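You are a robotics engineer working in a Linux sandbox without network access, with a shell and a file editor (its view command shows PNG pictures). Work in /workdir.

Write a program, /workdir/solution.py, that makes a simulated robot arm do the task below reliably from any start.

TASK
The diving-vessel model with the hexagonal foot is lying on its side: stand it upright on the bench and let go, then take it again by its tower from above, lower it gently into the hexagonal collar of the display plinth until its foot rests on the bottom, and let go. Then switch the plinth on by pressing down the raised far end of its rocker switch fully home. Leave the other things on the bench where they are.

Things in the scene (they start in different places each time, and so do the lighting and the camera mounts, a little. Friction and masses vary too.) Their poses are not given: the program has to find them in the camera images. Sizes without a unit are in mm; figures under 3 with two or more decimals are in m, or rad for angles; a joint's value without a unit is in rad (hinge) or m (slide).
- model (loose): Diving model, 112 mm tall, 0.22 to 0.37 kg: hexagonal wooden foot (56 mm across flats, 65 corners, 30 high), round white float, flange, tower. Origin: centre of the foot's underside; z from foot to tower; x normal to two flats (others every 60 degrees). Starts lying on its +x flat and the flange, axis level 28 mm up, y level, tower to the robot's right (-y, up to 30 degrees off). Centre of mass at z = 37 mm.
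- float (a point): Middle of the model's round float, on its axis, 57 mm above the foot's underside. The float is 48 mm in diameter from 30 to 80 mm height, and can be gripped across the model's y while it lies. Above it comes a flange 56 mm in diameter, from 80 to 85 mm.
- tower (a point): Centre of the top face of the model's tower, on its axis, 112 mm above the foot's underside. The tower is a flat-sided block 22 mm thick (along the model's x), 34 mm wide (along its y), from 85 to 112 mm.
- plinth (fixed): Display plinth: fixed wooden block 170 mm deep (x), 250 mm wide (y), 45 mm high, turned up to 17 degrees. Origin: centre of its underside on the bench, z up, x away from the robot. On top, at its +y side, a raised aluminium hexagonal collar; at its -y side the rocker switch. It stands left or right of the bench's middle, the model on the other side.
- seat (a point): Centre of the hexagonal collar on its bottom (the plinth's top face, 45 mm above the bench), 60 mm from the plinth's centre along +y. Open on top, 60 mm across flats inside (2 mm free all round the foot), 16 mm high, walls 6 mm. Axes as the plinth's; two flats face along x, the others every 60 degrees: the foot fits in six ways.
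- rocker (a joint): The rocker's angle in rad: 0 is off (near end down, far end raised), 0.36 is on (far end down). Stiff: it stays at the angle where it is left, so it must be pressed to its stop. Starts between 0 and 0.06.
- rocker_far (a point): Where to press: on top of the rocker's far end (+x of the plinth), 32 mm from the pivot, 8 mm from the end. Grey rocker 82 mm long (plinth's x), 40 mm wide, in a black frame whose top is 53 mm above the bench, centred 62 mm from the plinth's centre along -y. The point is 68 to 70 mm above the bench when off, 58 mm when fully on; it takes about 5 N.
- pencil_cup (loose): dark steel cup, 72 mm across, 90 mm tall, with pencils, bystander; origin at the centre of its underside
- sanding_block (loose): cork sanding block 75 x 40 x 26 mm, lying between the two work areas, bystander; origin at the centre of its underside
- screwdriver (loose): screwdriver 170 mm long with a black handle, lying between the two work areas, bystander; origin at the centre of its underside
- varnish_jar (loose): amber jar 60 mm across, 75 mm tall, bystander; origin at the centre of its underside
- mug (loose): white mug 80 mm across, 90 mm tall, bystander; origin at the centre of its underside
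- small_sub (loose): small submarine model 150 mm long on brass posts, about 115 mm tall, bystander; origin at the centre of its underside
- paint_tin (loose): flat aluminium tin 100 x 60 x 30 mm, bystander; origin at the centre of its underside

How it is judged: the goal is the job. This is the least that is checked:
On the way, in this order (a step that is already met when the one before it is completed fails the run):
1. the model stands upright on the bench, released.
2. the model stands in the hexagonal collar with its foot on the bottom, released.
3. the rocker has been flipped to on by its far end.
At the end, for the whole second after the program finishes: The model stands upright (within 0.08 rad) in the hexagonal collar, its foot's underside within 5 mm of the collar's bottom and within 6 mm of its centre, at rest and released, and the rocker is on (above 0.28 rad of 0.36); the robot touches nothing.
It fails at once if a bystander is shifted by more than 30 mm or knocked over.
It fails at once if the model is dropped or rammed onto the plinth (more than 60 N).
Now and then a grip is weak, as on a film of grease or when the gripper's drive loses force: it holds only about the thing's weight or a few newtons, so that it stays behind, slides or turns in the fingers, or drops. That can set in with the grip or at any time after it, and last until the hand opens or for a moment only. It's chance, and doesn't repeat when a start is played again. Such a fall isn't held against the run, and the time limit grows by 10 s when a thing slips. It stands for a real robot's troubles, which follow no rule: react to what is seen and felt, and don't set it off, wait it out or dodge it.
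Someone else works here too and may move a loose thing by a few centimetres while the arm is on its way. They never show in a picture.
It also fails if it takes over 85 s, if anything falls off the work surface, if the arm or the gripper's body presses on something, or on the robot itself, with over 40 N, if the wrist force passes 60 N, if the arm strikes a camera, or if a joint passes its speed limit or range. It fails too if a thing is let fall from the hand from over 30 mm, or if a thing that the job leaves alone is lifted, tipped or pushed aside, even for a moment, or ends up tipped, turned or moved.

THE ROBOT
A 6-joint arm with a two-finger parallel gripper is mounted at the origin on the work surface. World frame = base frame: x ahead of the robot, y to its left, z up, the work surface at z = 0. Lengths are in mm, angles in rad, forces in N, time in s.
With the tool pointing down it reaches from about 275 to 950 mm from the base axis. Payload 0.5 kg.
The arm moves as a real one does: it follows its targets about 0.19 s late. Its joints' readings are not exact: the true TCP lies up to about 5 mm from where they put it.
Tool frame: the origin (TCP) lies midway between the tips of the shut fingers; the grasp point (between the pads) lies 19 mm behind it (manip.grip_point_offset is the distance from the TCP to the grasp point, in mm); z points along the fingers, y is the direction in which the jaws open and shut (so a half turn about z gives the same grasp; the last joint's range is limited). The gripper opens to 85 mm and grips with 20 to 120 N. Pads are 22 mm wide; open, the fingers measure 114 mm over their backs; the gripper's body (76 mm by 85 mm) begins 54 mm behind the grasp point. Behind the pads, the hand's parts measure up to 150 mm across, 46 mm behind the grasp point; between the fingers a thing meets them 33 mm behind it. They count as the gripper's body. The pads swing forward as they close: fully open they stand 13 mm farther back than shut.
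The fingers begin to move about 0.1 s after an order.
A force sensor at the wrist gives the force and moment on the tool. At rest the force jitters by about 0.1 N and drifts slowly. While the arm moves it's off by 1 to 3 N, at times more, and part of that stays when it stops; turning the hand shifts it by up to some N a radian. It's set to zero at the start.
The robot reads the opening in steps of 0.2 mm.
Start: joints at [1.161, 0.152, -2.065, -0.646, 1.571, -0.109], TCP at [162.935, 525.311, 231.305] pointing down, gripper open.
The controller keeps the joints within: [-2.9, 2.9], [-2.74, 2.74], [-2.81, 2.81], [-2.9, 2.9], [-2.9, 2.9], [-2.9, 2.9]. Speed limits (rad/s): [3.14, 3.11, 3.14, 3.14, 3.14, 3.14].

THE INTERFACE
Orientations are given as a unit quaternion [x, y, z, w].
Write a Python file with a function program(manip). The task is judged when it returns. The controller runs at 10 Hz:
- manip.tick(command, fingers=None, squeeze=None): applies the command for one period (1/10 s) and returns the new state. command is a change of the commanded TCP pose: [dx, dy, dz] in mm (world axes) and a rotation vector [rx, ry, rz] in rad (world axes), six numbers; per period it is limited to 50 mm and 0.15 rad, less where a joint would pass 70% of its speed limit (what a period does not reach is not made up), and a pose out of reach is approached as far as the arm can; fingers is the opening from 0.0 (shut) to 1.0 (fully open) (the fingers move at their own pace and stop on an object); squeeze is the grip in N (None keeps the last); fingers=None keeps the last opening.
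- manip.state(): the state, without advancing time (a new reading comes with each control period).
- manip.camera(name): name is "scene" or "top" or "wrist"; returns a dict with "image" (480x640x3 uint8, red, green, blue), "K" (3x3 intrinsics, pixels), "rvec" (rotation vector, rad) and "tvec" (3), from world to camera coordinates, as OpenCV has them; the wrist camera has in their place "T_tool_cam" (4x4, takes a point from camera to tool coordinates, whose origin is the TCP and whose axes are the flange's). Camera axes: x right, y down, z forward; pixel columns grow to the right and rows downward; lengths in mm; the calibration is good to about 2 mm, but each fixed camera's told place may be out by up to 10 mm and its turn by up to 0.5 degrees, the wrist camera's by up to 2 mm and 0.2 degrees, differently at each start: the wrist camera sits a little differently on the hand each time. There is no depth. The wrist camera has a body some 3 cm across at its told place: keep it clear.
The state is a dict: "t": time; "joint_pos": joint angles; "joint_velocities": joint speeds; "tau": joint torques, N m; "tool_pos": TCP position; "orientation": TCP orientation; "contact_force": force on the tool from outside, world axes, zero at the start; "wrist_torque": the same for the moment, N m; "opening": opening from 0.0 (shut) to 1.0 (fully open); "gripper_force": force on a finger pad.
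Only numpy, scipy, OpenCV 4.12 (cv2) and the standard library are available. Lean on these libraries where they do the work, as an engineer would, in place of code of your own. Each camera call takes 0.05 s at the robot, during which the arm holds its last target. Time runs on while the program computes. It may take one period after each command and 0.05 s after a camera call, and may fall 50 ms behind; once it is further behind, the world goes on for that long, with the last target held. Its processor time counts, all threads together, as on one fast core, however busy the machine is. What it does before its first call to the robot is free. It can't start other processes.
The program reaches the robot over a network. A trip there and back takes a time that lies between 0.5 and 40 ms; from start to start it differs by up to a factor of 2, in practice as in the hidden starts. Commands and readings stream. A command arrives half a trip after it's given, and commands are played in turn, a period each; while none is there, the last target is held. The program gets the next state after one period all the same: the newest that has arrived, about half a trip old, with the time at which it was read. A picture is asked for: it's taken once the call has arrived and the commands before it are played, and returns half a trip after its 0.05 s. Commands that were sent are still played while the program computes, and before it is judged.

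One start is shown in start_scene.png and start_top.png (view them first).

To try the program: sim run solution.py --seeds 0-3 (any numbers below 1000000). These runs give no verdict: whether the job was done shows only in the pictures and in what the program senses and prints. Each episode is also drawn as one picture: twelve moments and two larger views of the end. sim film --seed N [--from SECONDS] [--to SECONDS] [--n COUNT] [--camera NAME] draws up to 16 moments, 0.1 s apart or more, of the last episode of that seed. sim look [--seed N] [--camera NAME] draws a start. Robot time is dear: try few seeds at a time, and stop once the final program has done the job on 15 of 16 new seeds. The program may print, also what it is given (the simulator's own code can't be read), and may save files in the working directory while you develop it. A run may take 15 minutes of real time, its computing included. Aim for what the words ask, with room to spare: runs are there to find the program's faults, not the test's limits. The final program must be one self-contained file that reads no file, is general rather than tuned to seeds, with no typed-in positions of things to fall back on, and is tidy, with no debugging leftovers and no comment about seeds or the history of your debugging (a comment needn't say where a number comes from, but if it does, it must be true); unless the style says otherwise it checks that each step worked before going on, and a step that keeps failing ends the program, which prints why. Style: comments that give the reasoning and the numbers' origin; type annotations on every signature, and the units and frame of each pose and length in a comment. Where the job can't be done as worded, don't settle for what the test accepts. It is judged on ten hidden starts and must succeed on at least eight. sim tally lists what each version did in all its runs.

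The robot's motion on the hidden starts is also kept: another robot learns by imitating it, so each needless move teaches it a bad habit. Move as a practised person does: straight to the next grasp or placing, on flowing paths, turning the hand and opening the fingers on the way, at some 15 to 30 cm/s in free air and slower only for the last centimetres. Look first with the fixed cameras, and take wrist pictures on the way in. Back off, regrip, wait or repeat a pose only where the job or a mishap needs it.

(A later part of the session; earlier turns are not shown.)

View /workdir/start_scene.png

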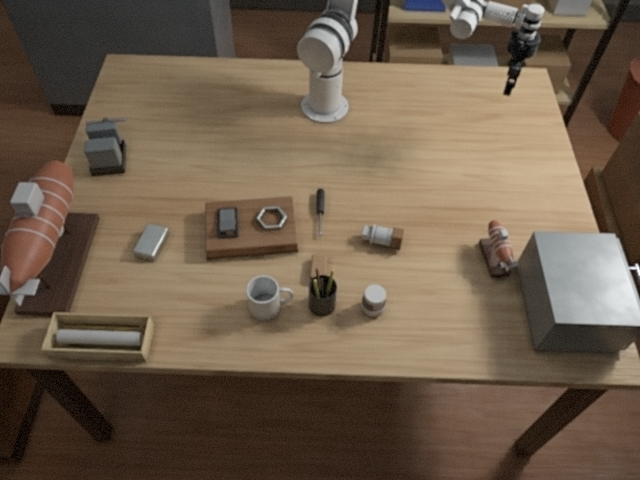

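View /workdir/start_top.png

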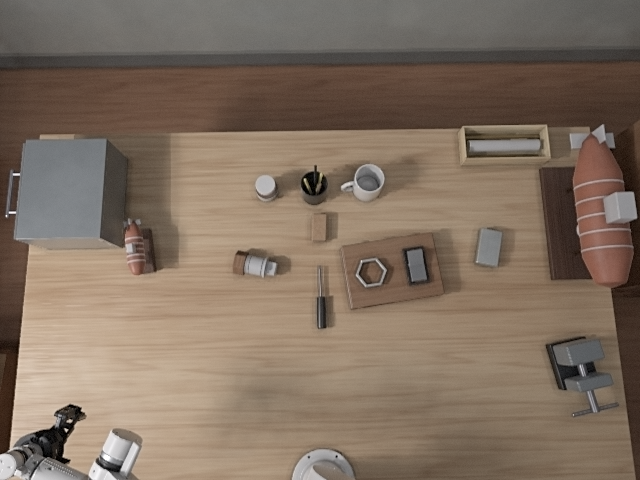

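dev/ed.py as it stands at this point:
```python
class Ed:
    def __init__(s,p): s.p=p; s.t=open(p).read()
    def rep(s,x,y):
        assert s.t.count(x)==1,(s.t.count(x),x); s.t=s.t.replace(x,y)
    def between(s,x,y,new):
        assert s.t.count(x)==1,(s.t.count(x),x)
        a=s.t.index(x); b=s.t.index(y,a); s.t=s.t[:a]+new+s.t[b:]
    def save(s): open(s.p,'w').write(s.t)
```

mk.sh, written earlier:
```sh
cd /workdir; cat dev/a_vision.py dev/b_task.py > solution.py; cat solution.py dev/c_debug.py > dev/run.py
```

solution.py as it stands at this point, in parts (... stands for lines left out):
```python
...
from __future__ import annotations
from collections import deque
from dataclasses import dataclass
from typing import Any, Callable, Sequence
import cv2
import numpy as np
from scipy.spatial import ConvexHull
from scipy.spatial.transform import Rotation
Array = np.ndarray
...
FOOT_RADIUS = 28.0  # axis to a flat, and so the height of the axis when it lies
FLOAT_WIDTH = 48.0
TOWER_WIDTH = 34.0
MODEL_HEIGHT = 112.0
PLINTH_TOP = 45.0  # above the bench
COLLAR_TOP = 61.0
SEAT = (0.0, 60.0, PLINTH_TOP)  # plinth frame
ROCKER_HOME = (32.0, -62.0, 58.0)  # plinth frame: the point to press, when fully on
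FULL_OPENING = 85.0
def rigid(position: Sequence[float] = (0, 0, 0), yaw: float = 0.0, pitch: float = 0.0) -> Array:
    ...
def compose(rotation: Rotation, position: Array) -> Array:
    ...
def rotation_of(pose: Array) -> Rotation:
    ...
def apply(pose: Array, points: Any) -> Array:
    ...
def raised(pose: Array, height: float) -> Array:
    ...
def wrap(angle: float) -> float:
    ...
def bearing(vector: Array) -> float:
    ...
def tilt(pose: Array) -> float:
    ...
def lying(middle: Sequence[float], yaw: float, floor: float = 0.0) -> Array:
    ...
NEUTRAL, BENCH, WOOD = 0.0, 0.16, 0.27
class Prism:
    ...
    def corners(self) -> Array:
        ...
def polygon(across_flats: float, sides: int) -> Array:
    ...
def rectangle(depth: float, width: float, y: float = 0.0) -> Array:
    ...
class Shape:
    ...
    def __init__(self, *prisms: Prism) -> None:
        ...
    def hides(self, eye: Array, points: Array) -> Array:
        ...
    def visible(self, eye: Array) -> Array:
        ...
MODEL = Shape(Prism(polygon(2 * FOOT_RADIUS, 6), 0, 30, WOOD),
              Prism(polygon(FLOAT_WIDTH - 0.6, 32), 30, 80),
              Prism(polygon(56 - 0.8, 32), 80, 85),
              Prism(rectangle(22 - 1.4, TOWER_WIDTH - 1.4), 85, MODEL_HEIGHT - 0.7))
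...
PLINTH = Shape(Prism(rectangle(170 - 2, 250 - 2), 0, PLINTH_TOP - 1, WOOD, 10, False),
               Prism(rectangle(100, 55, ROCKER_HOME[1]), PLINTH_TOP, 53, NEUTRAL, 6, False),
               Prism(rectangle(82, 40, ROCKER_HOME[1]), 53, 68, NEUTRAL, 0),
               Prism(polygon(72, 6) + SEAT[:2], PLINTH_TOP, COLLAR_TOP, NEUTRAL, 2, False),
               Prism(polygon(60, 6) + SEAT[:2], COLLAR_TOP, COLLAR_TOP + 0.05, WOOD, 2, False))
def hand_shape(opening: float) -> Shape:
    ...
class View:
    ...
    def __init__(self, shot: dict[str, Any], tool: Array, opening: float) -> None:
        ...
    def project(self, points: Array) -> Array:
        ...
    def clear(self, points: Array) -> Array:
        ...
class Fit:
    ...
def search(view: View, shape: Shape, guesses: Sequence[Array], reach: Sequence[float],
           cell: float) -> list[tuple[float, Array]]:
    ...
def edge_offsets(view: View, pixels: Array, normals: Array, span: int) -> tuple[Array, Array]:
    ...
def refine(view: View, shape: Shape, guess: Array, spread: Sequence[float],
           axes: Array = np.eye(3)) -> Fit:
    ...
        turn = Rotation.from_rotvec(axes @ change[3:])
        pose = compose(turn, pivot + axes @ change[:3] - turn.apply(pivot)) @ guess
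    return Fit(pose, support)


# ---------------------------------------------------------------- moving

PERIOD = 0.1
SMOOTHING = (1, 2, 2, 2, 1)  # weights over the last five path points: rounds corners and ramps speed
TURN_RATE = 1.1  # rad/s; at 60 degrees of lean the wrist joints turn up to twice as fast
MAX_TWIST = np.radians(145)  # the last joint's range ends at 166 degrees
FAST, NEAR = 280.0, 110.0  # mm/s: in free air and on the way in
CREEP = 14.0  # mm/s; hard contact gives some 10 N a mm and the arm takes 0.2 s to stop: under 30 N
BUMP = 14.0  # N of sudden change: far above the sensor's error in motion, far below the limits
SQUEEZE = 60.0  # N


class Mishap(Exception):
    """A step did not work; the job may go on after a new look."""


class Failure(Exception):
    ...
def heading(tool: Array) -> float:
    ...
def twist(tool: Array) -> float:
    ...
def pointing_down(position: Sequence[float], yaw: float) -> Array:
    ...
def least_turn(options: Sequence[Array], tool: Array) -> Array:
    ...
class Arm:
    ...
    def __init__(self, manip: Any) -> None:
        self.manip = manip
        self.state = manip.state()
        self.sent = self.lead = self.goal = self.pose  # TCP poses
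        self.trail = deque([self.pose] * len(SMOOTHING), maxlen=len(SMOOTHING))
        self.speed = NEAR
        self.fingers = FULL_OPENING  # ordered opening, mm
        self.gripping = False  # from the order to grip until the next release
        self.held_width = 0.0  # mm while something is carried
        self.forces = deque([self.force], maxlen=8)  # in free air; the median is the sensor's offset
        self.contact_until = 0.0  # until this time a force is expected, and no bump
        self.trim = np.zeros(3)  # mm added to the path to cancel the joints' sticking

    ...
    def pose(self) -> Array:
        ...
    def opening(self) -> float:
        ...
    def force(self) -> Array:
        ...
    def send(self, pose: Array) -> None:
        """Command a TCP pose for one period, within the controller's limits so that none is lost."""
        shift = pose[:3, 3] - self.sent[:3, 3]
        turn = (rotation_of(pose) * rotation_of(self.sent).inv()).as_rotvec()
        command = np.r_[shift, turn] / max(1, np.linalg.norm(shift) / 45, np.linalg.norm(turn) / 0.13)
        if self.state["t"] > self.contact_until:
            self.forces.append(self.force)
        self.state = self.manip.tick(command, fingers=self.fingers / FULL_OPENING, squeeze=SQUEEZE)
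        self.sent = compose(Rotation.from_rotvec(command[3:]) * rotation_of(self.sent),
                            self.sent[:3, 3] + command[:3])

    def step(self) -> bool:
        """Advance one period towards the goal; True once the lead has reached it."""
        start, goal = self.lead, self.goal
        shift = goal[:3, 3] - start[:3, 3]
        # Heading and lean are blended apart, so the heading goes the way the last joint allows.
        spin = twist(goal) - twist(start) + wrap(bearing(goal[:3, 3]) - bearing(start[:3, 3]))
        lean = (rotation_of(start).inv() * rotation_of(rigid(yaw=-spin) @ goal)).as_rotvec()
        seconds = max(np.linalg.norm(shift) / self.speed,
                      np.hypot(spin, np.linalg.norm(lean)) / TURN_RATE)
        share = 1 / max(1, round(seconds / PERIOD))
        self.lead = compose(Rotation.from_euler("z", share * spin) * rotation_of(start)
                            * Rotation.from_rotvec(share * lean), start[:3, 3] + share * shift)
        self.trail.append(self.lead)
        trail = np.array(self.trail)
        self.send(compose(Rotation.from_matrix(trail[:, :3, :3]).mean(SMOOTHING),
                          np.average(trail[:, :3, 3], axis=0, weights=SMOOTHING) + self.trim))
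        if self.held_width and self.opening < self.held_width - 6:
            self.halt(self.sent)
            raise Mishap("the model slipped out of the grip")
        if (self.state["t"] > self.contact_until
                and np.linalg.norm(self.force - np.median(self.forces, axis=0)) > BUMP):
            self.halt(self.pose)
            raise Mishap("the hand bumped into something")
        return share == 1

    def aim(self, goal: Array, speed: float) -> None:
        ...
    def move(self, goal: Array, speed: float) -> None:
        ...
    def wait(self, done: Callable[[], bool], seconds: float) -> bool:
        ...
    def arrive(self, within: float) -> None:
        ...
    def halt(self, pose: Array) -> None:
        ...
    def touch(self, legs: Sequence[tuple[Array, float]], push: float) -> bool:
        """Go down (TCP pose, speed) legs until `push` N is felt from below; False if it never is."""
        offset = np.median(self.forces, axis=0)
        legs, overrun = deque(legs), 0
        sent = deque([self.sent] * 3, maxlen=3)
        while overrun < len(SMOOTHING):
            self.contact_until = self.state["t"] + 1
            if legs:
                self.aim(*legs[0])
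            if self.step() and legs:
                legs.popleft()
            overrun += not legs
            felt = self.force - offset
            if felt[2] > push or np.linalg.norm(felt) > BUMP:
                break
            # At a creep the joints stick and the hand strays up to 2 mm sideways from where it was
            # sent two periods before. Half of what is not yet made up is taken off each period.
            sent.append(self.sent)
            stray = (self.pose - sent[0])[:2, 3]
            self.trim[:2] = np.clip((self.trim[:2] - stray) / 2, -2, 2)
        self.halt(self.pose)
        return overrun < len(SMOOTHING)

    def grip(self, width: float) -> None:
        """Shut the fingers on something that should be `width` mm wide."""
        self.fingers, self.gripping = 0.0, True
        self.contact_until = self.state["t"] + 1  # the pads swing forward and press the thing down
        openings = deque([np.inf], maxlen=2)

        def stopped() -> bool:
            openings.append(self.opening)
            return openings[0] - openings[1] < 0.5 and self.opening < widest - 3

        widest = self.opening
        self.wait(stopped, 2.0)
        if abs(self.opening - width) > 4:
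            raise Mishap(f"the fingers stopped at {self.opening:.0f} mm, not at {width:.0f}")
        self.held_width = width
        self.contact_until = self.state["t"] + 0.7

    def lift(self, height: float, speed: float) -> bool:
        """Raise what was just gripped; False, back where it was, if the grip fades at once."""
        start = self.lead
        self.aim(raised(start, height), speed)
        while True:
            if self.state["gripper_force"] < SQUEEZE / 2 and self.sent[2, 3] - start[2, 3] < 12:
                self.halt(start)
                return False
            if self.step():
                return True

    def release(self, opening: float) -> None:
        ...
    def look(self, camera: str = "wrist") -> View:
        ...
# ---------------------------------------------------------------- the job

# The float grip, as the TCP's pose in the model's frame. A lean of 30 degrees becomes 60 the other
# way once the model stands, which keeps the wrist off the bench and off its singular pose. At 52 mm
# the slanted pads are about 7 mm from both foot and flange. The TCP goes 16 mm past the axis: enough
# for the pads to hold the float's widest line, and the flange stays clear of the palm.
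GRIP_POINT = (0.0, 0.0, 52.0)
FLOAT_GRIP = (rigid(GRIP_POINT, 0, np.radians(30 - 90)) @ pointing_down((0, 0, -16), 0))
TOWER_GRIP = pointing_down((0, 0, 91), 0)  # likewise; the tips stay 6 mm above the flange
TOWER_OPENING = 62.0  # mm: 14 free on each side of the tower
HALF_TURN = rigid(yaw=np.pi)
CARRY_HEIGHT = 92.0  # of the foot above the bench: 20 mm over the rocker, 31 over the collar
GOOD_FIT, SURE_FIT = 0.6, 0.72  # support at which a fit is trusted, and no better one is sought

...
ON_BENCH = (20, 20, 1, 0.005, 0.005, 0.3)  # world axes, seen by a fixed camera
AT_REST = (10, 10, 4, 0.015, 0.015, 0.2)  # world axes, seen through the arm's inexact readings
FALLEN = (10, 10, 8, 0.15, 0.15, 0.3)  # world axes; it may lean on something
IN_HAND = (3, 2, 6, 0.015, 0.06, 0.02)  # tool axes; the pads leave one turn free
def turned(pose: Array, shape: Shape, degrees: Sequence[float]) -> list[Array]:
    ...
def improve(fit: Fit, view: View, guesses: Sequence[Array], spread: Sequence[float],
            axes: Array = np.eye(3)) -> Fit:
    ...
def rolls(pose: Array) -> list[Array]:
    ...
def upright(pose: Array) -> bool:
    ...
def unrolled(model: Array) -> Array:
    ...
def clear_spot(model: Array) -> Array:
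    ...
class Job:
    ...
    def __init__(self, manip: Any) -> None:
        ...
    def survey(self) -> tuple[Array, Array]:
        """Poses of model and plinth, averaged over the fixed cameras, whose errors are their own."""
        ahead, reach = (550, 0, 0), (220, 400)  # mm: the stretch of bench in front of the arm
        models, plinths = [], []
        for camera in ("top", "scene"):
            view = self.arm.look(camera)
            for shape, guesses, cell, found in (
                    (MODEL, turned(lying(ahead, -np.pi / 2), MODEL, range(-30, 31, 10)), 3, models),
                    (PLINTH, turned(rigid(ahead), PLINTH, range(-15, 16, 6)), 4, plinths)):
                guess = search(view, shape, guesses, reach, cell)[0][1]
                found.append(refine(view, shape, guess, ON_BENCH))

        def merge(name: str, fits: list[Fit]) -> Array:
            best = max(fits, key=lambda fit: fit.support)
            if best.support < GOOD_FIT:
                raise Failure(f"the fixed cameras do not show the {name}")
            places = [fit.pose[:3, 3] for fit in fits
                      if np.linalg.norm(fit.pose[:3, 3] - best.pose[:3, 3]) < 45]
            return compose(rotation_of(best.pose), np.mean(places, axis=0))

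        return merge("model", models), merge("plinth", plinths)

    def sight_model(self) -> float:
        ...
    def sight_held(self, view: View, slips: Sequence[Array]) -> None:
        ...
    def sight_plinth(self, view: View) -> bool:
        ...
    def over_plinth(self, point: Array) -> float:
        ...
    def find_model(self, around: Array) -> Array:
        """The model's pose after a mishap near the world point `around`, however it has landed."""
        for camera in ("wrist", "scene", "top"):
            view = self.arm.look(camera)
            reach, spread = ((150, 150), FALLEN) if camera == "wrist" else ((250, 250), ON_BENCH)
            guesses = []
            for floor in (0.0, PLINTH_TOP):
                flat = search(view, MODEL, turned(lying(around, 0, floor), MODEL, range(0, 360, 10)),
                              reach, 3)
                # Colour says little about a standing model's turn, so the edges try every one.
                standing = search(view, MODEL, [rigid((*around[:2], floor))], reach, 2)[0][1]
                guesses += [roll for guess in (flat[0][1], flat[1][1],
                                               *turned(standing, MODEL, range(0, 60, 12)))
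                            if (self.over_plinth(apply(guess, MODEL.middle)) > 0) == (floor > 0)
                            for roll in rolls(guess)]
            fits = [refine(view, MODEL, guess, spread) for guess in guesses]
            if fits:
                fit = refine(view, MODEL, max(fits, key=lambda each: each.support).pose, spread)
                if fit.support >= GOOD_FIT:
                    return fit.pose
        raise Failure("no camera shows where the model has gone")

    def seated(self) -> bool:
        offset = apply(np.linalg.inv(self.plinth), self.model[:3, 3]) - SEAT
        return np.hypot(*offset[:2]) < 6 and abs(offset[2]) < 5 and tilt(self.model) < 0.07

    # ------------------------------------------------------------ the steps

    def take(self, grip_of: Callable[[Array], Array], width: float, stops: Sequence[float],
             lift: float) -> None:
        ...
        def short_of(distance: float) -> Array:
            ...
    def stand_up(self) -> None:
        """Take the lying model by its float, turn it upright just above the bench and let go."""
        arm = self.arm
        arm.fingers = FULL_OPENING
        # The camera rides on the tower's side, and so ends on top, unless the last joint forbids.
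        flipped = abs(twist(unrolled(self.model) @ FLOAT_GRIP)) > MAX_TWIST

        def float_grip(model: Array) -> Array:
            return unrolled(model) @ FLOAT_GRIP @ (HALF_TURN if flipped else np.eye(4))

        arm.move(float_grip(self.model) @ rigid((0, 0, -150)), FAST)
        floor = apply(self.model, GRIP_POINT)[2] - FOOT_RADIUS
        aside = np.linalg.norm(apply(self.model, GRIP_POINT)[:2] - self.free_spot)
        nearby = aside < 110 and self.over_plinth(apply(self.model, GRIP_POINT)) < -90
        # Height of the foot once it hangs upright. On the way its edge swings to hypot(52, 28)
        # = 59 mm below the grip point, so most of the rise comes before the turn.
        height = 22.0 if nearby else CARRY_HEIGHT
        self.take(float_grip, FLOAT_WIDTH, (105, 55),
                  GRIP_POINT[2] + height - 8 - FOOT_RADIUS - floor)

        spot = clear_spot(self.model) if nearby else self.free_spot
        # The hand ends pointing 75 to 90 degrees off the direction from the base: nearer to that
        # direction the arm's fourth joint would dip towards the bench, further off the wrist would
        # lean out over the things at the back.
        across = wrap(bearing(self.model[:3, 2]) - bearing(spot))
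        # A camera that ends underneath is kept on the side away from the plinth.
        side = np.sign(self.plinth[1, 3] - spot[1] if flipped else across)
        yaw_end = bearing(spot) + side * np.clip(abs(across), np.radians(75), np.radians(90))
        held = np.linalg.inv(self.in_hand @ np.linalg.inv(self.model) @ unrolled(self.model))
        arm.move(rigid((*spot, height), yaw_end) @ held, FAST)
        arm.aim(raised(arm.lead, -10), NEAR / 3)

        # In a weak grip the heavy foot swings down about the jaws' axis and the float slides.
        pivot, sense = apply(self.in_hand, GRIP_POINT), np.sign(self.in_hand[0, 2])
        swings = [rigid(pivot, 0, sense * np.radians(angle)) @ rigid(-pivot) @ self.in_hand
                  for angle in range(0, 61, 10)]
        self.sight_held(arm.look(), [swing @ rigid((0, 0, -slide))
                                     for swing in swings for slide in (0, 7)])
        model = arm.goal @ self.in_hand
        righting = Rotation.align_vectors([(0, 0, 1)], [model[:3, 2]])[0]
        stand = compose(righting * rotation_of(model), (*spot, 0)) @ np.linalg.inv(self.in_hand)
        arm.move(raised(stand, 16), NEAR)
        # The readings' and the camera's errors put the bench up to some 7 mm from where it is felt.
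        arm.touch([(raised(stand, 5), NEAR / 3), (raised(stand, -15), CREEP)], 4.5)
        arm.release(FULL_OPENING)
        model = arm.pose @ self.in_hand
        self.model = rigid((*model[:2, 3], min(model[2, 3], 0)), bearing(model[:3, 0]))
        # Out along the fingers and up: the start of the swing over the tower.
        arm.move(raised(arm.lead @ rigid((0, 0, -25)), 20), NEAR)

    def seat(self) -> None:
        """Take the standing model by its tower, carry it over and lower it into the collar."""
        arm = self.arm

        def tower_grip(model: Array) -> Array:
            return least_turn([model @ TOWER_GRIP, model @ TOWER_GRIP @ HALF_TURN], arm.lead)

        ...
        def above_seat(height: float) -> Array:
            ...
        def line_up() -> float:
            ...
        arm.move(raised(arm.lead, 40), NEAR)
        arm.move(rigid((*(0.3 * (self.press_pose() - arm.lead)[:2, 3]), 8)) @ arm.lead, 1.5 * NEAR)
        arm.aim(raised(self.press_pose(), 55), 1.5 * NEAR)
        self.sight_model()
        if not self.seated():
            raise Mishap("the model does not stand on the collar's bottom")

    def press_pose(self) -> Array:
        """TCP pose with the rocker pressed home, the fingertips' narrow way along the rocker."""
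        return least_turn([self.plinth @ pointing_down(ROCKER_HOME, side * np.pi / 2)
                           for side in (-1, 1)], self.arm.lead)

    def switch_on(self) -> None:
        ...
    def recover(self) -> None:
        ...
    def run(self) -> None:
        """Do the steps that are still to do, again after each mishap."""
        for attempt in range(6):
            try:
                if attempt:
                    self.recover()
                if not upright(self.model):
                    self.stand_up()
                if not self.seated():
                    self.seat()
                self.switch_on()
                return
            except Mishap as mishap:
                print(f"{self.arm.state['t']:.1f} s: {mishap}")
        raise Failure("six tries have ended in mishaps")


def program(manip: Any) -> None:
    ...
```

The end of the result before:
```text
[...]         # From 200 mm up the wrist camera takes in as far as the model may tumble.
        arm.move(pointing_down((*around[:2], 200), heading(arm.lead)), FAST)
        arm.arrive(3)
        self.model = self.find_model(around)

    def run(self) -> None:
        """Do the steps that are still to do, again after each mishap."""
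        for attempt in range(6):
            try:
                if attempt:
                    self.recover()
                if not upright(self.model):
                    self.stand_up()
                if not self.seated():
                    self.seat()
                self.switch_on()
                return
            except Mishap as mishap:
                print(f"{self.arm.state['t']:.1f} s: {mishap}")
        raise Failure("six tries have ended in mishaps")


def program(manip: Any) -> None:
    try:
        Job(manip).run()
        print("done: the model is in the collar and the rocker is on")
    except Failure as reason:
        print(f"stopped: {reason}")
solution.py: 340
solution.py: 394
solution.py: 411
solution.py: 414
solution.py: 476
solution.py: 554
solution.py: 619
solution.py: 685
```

```bash
cd /workdir/dev; python3 - <<'E'
from ed import Ed
e=Ed('b_task.py')
e.rep("# weights over the last five path points: rounds corners and ramps speed","# weights of the last five path points: rounds corners, ramps speed")
e.rep("to stop: under 30 N","to stop: about 30 N")
e.rep("PERIOD = 0.1\n","PERIOD = 0.1  # s\n")
e.rep("SQUEEZE = 60.0  # N","SQUEEZE = 60.0  # N; some 16 times the heaviest model's weight")
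e.rep("# in free air; the median is the sensor's offset","# in free air; their median is the offset")
e.rep('''"""Command a TCP pose for one period, within the controller's limits so that none is lost."""''','''"""Command a TCP pose for one period."""''')
e.rep("""        command = np.r_[shift, turn] / max(1, np.linalg.norm(shift) / 45, np.linalg.norm(turn) / 0.13)
""","""        # Stay inside the controller's 50 mm and 0.15 rad, since it drops what goes beyond them.
        excess = max(1, np.linalg.norm(shift) / 45, np.linalg.norm(turn) / 0.13)
        command = np.r_[shift, turn] / excess
""")
e.rep('''"""Go down (TCP pose, speed) legs until `push` N is felt from below; False if it never is."""''','''"""Go down (TCP pose, mm/s) legs until `push` N is felt from below; False if it is not."""''')
e.rep('''"""Poses of model and plinth, averaged over the fixed cameras, whose errors are their own."""''','''"""Poses of model and plinth, averaged over the fixed cameras, which err independently."""''')
e.rep("""                flat = search(view, MODEL, turned(lying(around, 0, floor), MODEL, range(0, 360, 10)),
                              reach, 3)
""","""                any_way = turned(lying(around, 0, floor), MODEL, range(0, 360, 10))
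                flat = [pose for _, pose in search(view, MODEL, any_way, reach, 3)[:2]]
""")
e.rep("""(flat[0][1], flat[1][1],
                                               *turned(standing, MODEL, range(0, 60, 12)))""","flat + turned(standing, MODEL, range(0, 60, 12))")
e.rep("FLOAT_GRIP = (rigid(GRIP_POINT, 0, np.radians(30 - 90)) @ pointing_down((0, 0, -16), 0))","FLOAT_GRIP = rigid(GRIP_POINT, 0, np.radians(30 - 90)) @ pointing_down((0, 0, -16), 0)")
e.rep("""        openings = deque([np.inf], maxlen=2)
""","""        widest, openings = self.opening, deque([np.inf], maxlen=2)
""")
e.rep("        widest = self.opening\n        self.wait","        self.wait")
e.rep("""        while True:
            if self.state["gripper_force"] < SQUEEZE / 2 and self.sent[2, 3] - start[2, 3] < 12:
""","""        while True:
            barely_up = self.sent[2, 3] - start[2, 3] < 12  # mm: still safe to set back and let go
            if barely_up and self.state["gripper_force"] < SQUEEZE / 2:
""")
e.rep("        if self.held_width and self.opening < self.held_width - 6:","        if self.held_width and self.opening < self.held_width - 6:  # squeezed pads give 2 mm")
e.rep("""    def seated(self) -> bool:
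""","""    def seated(self) -> bool:
        \"\"\"Whether the model stands on the collar's bottom; on the rim it would be 16 mm higher.\"\"\"
""")
e.rep("""        arm.move(float_grip(self.model) @ rigid((0, 0, -150)), FAST)
        floor = apply(self.model, GRIP_POINT)[2] - FOOT_RADIUS
        aside = np.linalg.norm(apply(self.model, GRIP_POINT)[:2] - self.free_spot)
        nearby = aside < 110 and self.over_plinth(apply(self.model, GRIP_POINT)) < -90
""","""        # It is stood up where it lies, unless it has fallen among other things.
        point = apply(self.model, GRIP_POINT)
        nearby = np.linalg.norm(point[:2] - self.free_spot) < 110 and self.over_plinth(point) < -90
""")
e.rep("""        self.take(float_grip, FLOAT_WIDTH, (105, 55),
                  GRIP_POINT[2] + height - 8 - FOOT_RADIUS - floor)
""","""        arm.move(float_grip(self.model) @ rigid((0, 0, -150)), FAST)
        self.take(float_grip, FLOAT_WIDTH, (105, 55), GRIP_POINT[2] + height - 8 - point[2])
""")
e.rep("""        held = np.linalg.inv(self.in_hand @ np.linalg.inv(self.model) @ unrolled(self.model))
""","""        # The TCP's pose in the unrolled model's frame.
        held = np.linalg.inv(self.in_hand @ np.linalg.inv(self.model) @ unrolled(self.model))
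""")
e.rep("""        arm.move(rigid((*spot, height), yaw_end) @ held, FAST)
        arm.aim(raised(arm.lead, -10), NEAR / 3)

""","""        arm.move(rigid((*spot, height), yaw_end) @ held, FAST)
        self.set_on_bench(spot)

    def set_on_bench(self, spot: Array) -> None:
        \"\"\"Lower the model, held by its float, upright onto the world x, y `spot` and let go.

        That it stands is checked by the picture on the way to its tower.
        \"\"\"
        arm = self.arm
        arm.aim(raised(arm.lead, -10), NEAR / 3)
""")
e.between("    def seat(self)","    def press_pose(",'''    def above_seat(self, height: float) -> Array:
        """TCP pose with the held model lined up with the collar, `height` mm above its bottom."""
        ways = [self.plinth @ rigid(SEAT, k * np.pi / 3) @ np.linalg.inv(self.in_hand)
                for k in range(6)]
        return raised(least_turn(ways, self.arm.lead), height)

    def carry_over(self) -> None:
        """Take the standing model by its tower and bring it over the collar."""
        arm = self.arm

        def tower_grip(model: Array) -> Array:
            return least_turn([model @ TOWER_GRIP, model @ TOWER_GRIP @ HALF_TURN], arm.lead)

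        arm.move(tower_grip(self.model) @ rigid((0, 0, -50)), FAST)
        arm.fingers = TOWER_OPENING
        # Straight up past the low things on the bench, then up a slope `ramp` mm long that ends at
        # full height 70 mm or more before the plinth.
        ramp = np.clip(-self.over_plinth(self.model[:3, 3]) - 70, 0, 80)
        self.take(tower_grip, TOWER_WIDTH, (35,), CARRY_HEIGHT - ramp / 2 - self.model[2, 3])
        over = self.above_seat(CARRY_HEIGHT - PLINTH_TOP)
        if ramp:
            way = (over - arm.lead)[:2, 3]
            arm.move(rigid((*(way * ramp / np.linalg.norm(way)), ramp / 2)) @ arm.lead, 0.8 * FAST)
        arm.move(over, 0.8 * FAST)

    def seat(self) -> None:
        """Lower the carried model into the collar until the bottom is felt, and let go."""
        arm, above_seat = self.arm, self.above_seat
        rim = COLLAR_TOP - PLINTH_TOP
        # In a weak grip the tower slides down the 21 mm of pad that it has.
        slips = [rigid((0, 0, slide)) @ self.in_hand for slide in range(0, 21, 5)]

        def line_up() -> float:
            """See foot and collar in one picture, which cancels the camera's error; mm to go."""
            view = arm.look()
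            self.sight_held(view, slips)
            if not self.sight_plinth(view):
                return np.inf
            return float(np.linalg.norm((above_seat(0) - arm.goal)[:2, 3]))

        # A joint that starts or turns back sticks for a few mrad, so the sideways corrections are
        # made early, and the last stretch above the rim is straight down.
        arm.move(above_seat(rim + 26), NEAR / 2)
        arm.aim(above_seat(rim + 23), NEAR / 2)
        line_up()
        arm.move(above_seat(rim + 20), NEAR)
        arm.move(above_seat(rim + 11), 3 * CREEP)
        arm.move(above_seat(rim + 8), CREEP)
        for _ in range(5):
            arm.aim(raised(arm.lead, -1), CREEP)
            if line_up() < 3.5:  # near enough to be made good on the way down to the rim
                felt = arm.touch([(above_seat(rim + 5), 2 * CREEP), (above_seat(3), CREEP),
                                  (above_seat(-5), CREEP / 2)], 5)
                self.model = arm.pose @ self.in_hand
                if self.seated() or not felt:  # nothing felt: the tower slides in a weak grip
                    break
                print(f"{arm.state['t']:.1f} s: the foot met the collar's rim; lining up again")
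                arm.move(raised(arm.lead, 3), 2 * CREEP)
            arm.move(above_seat(rim + 10), 2 * CREEP)
            arm.arrive(2)
        else:
            raise Mishap("the foot does not go into the collar")
        arm.release(TOWER_OPENING)

        # Up past the tower's top and off towards the rocker, with a look back at the model.
        self.model = raised(self.model, apply(self.plinth, SEAT)[2] - self.model[2, 3])
        arm.move(raised(arm.lead, 40), NEAR)
        arm.move(rigid((*(0.3 * (self.press_pose() - arm.lead)[:2, 3]), 8)) @ arm.lead, 1.5 * NEAR)
        arm.aim(raised(self.press_pose(), 55), 1.5 * NEAR)
        self.sight_model()
        if not self.seated():
            raise Mishap("the model does not stand on the collar's bottom")

''')
e.rep("                    self.seat()\n","                    self.carry_over()\n                    self.seat()\n")
e.rep("""        # Height of the foot once""","""        # Height of the foot once""")
e.save()
E
cd ..; sh dev/mk.sh; awk 'length>100{print FNR": "$0}' solution.py
cat >> dev/hook.py <<'E'
_CASES['rim']=_mk('tower',lambda s:(s['tool_pos'][1]>200 or s['tool_pos'][1]<-50) and 150<s['tool_pos'][2]<183 and s['t']>14 and abs(s['joint_velocities'][0])<0.12,2,50)
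_CASES['in']=_mk('tower',lambda s:(s['tool_pos'][1]>200 or s['tool_pos'][1]<-50) and 135<s['tool_pos'][2]<158 and s['t']>15,1,40)
def _late():
    o=Job.sight_model; n=[0]
    def w(self):
        n[0]+=1
        if n[0] in (2,): self.model=rigid((22,-18,0))@turned(self.model,MODEL,[12])[0]; print('   RIG belief shifted')
        return o(self)
    Job.sight_model=w
def _flip():
    global MAX_TWIST
    o=Job.stand_up
    def w(self):
        global MAX_TWIST
        MAX_TWIST=0.1; o(self); MAX_TWIST=np.radians(145)
    Job.stand_up=w
E
t(){ (cat dev/run.py dev/hook.py; echo "$1") > dev/t_x.py; sim run dev/t_x.py --seeds $2 | grep -v '^[0-9]* run'; }; t "_HOOK=_CASES['rim']" 14; t "_HOOK=_CASES['in'];_late()" 15; t "_flip()" 2
```

```text
556: # the slanted pads are about 7 mm from both foot and flange. The TCP goes 16 mm past the axis: enough
seed 14: ran (22.19 s, 0.09 s of it while the program computed)
  peaks (forces smoothed over 0.04 s; joint_speed as a share of its limit): {'wrist_N': 20.95, 'joint_speed': 0.36}
  printed:
    tag 53781
      3.0 sight_model [602.9 165.2  25.1] tilt 89.7 moved 6.7 n=2 sup 0.84
      3.6 sight_model [603.2 164.2  25.7] tilt 90.0 moved 1.4 n=1 sup 0.83
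      5.4 grip 46.2 gf 61 F [-1.6 -3.1  5.5]
      7.3 sight_held [-44.2   0.3  11.5] [ 0.867  0.002 -0.499] n=1 sup 0.74
      9.1 touch True [584.8 152.6  37.6] above goal 8.6 F [-6.7 -0.6  9.3]
     11.1 sight_model [581.4 167.1  47.5] tilt 1.1 moved 4.3 n=1 sup 0.87
     12.5 grip 32.7 gf 64 F [-3.2  0.1 10. ]
     14.5 sight_held [ 0.5  1.5 91.6] [-0.004 -0.007 -1.   ] n=1 sup 0.74
     14.5 sight_plinth [ 536.1 -109.3   41.4] tilt 0.4 yaw 12.4 n=2 sup 0.99
       RIG at 14.9 [ 538. -104.  177.]
     15.1 sight_held [ 0.7  1.5 92.6] [-0.012 -0.01  -1.   ] n=6 sup 0.71
     15.1 sight_plinth [ 536.5 -109.4   42.1] tilt 0.2 yaw 12.4 n=2 sup 0.96
    15.5 s: the model slipped out of the grip
     16.6 find_model [ 535.2 -109.2   92.2] tilt 0.4 n=22 sup 0.83
     19.8 touch True [ 592.4 -221.9   54.7] above goal 8.2 F [-6.6  0.8 19.9]
    done: the model is in the collar and the rocker is on
seed 14 drawn, picture: /workdir/pics/film_35_14.png
seed 15: ran (25.36 s, 0.1 s of it while the program computed)
  peaks (forces smoothed over 0.04 s; joint_speed as a share of its limit): {'wrist_N': 23.64, 'joint_speed': 0.36}
  printed:
    tag 66610
      3.9 sight_model [ 538.5 -261.1   24.6] tilt 89.1 moved 10.3 n=12 sup 0.64
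       RIG belief shifted
      4.5 sight_model [ 536.9 -258.2   25.2] tilt 89.8 moved 40.9 n=2 sup 0.85
      5.0 sight_model [ 536.5 -258.7   25.8] tilt 90.1 moved 1.1 n=1 sup 0.82
      6.9 grip 46.2 gf 61 F [-5.6 -3.2 10.1]
      8.8 sight_held [-44.8  -1.7  11.5] [ 0.869 -0.003 -0.495] n=1 sup 0.78
     10.4 touch True [ 533.2 -212.5   39.6] above goal 10.0 F [-5.1  0.3  9.5]
     12.4 sight_model [ 538.3 -199.2   49.6] tilt 0.6 moved 4.7 n=1 sup 0.83
     14.0 grip 32.7 gf 61 F [-2.1 -1.8  2.6]
     17.0 sight_held [ 0.7  0.1 91.9] [ 0.005 -0.011 -1.   ] n=1 sup 0.85
     17.0 sight_plinth [604.1 297.9  41.3] tilt 0.4 yaw -15.9 n=2 sup 0.90
     17.7 sight_held [ 0.9  0.4 92. ] [ 0.003 -0.015 -1.   ] n=1 sup 0.86
     17.7 sight_plinth [603.  296.3  40.5] tilt 0.5 yaw -15.7 n=2 sup 0.95
       RIG at 18.1 [602. 298. 157.]
    18.6 s: the model slipped out of the grip
     19.8 find_model [602.5 296.5  94.5] tilt 0.9 n=22 sup 0.82
     23.0 touch True [601.  169.5  54.7] above goal 9.8 F [-8.8 -6.6 22. ]
    done: the model is in the collar and the rocker is on
seed 15 drawn, picture: /workdir/pics/film_36_15.png
seed 2: ran (27.7 s)
  peaks (forces smoothed over 0.04 s; joint_speed as a share of its limit): {'wrist_N': 26.39, 'joint_speed': 0.37}; upsets: ['model was moved 19 mm at 3.0 s']
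  printed:
    tag 87564
      3.7 sight_model [ 537.3 -214.8   34.1] tilt 90.3 moved 22.7 n=2 sup 0.73
      4.3 sight_model [ 540.1 -212.4   24.2] tilt 89.8 moved 11.0 n=1 sup 0.88
      4.9 sight_model [ 539.8 -212.3   24. ] tilt 89.5 moved 0.7 n=1 sup 0.87
      6.8 grip 46.2 gf 61 F [-1.1 -0.9  2. ]
     10.4 sight_held [44.7 -0.  10.7] [-0.877  0.009 -0.48 ] n=1 sup 0.86
     11.9 touch True [ 546.1 -191.    43. ] above goal 13.6 F [-13.4   3.3  22.2]
     13.9 sight_model [ 542.2 -200.4   48.5] tilt 0.3 moved 2.9 n=1 sup 0.83
     15.3 grip 32.5 gf 64 F [-3.7  1.6  7.1]
     18.1 sight_held [ 1.   1.  92.8] [ 0.005 -0.003 -1.   ] n=1 sup 0.84
     18.1 sight_plinth [577.7 270.7  41.7] tilt 0.2 yaw -14.2 n=2 sup 0.91
     18.8 sight_held [ 1.2  0.9 93.2] [ 0.001 -0.003 -1.   ] n=1 sup 0.85
     18.8 sight_plinth [577.  271.7  41.1] tilt 0.3 yaw -14.2 n=2 sup 0.93
     21.4 touch True [577.8 273.3 133.6] above goal 4.3 F [-4.2 -3.5  6.8]
     22.5 sight_model [577.7 271.9  92.6] tilt 0.4 moved 0.9 n=1 sup 0.77
     25.3 touch True [579.2 144.8  55. ] above goal 9.5 F [-11.1  -5.9  22.2]
    done: the model is in the collar and the rocker is on
seed 2 drawn, picture: /workdir/pics/film_37_2.png
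```

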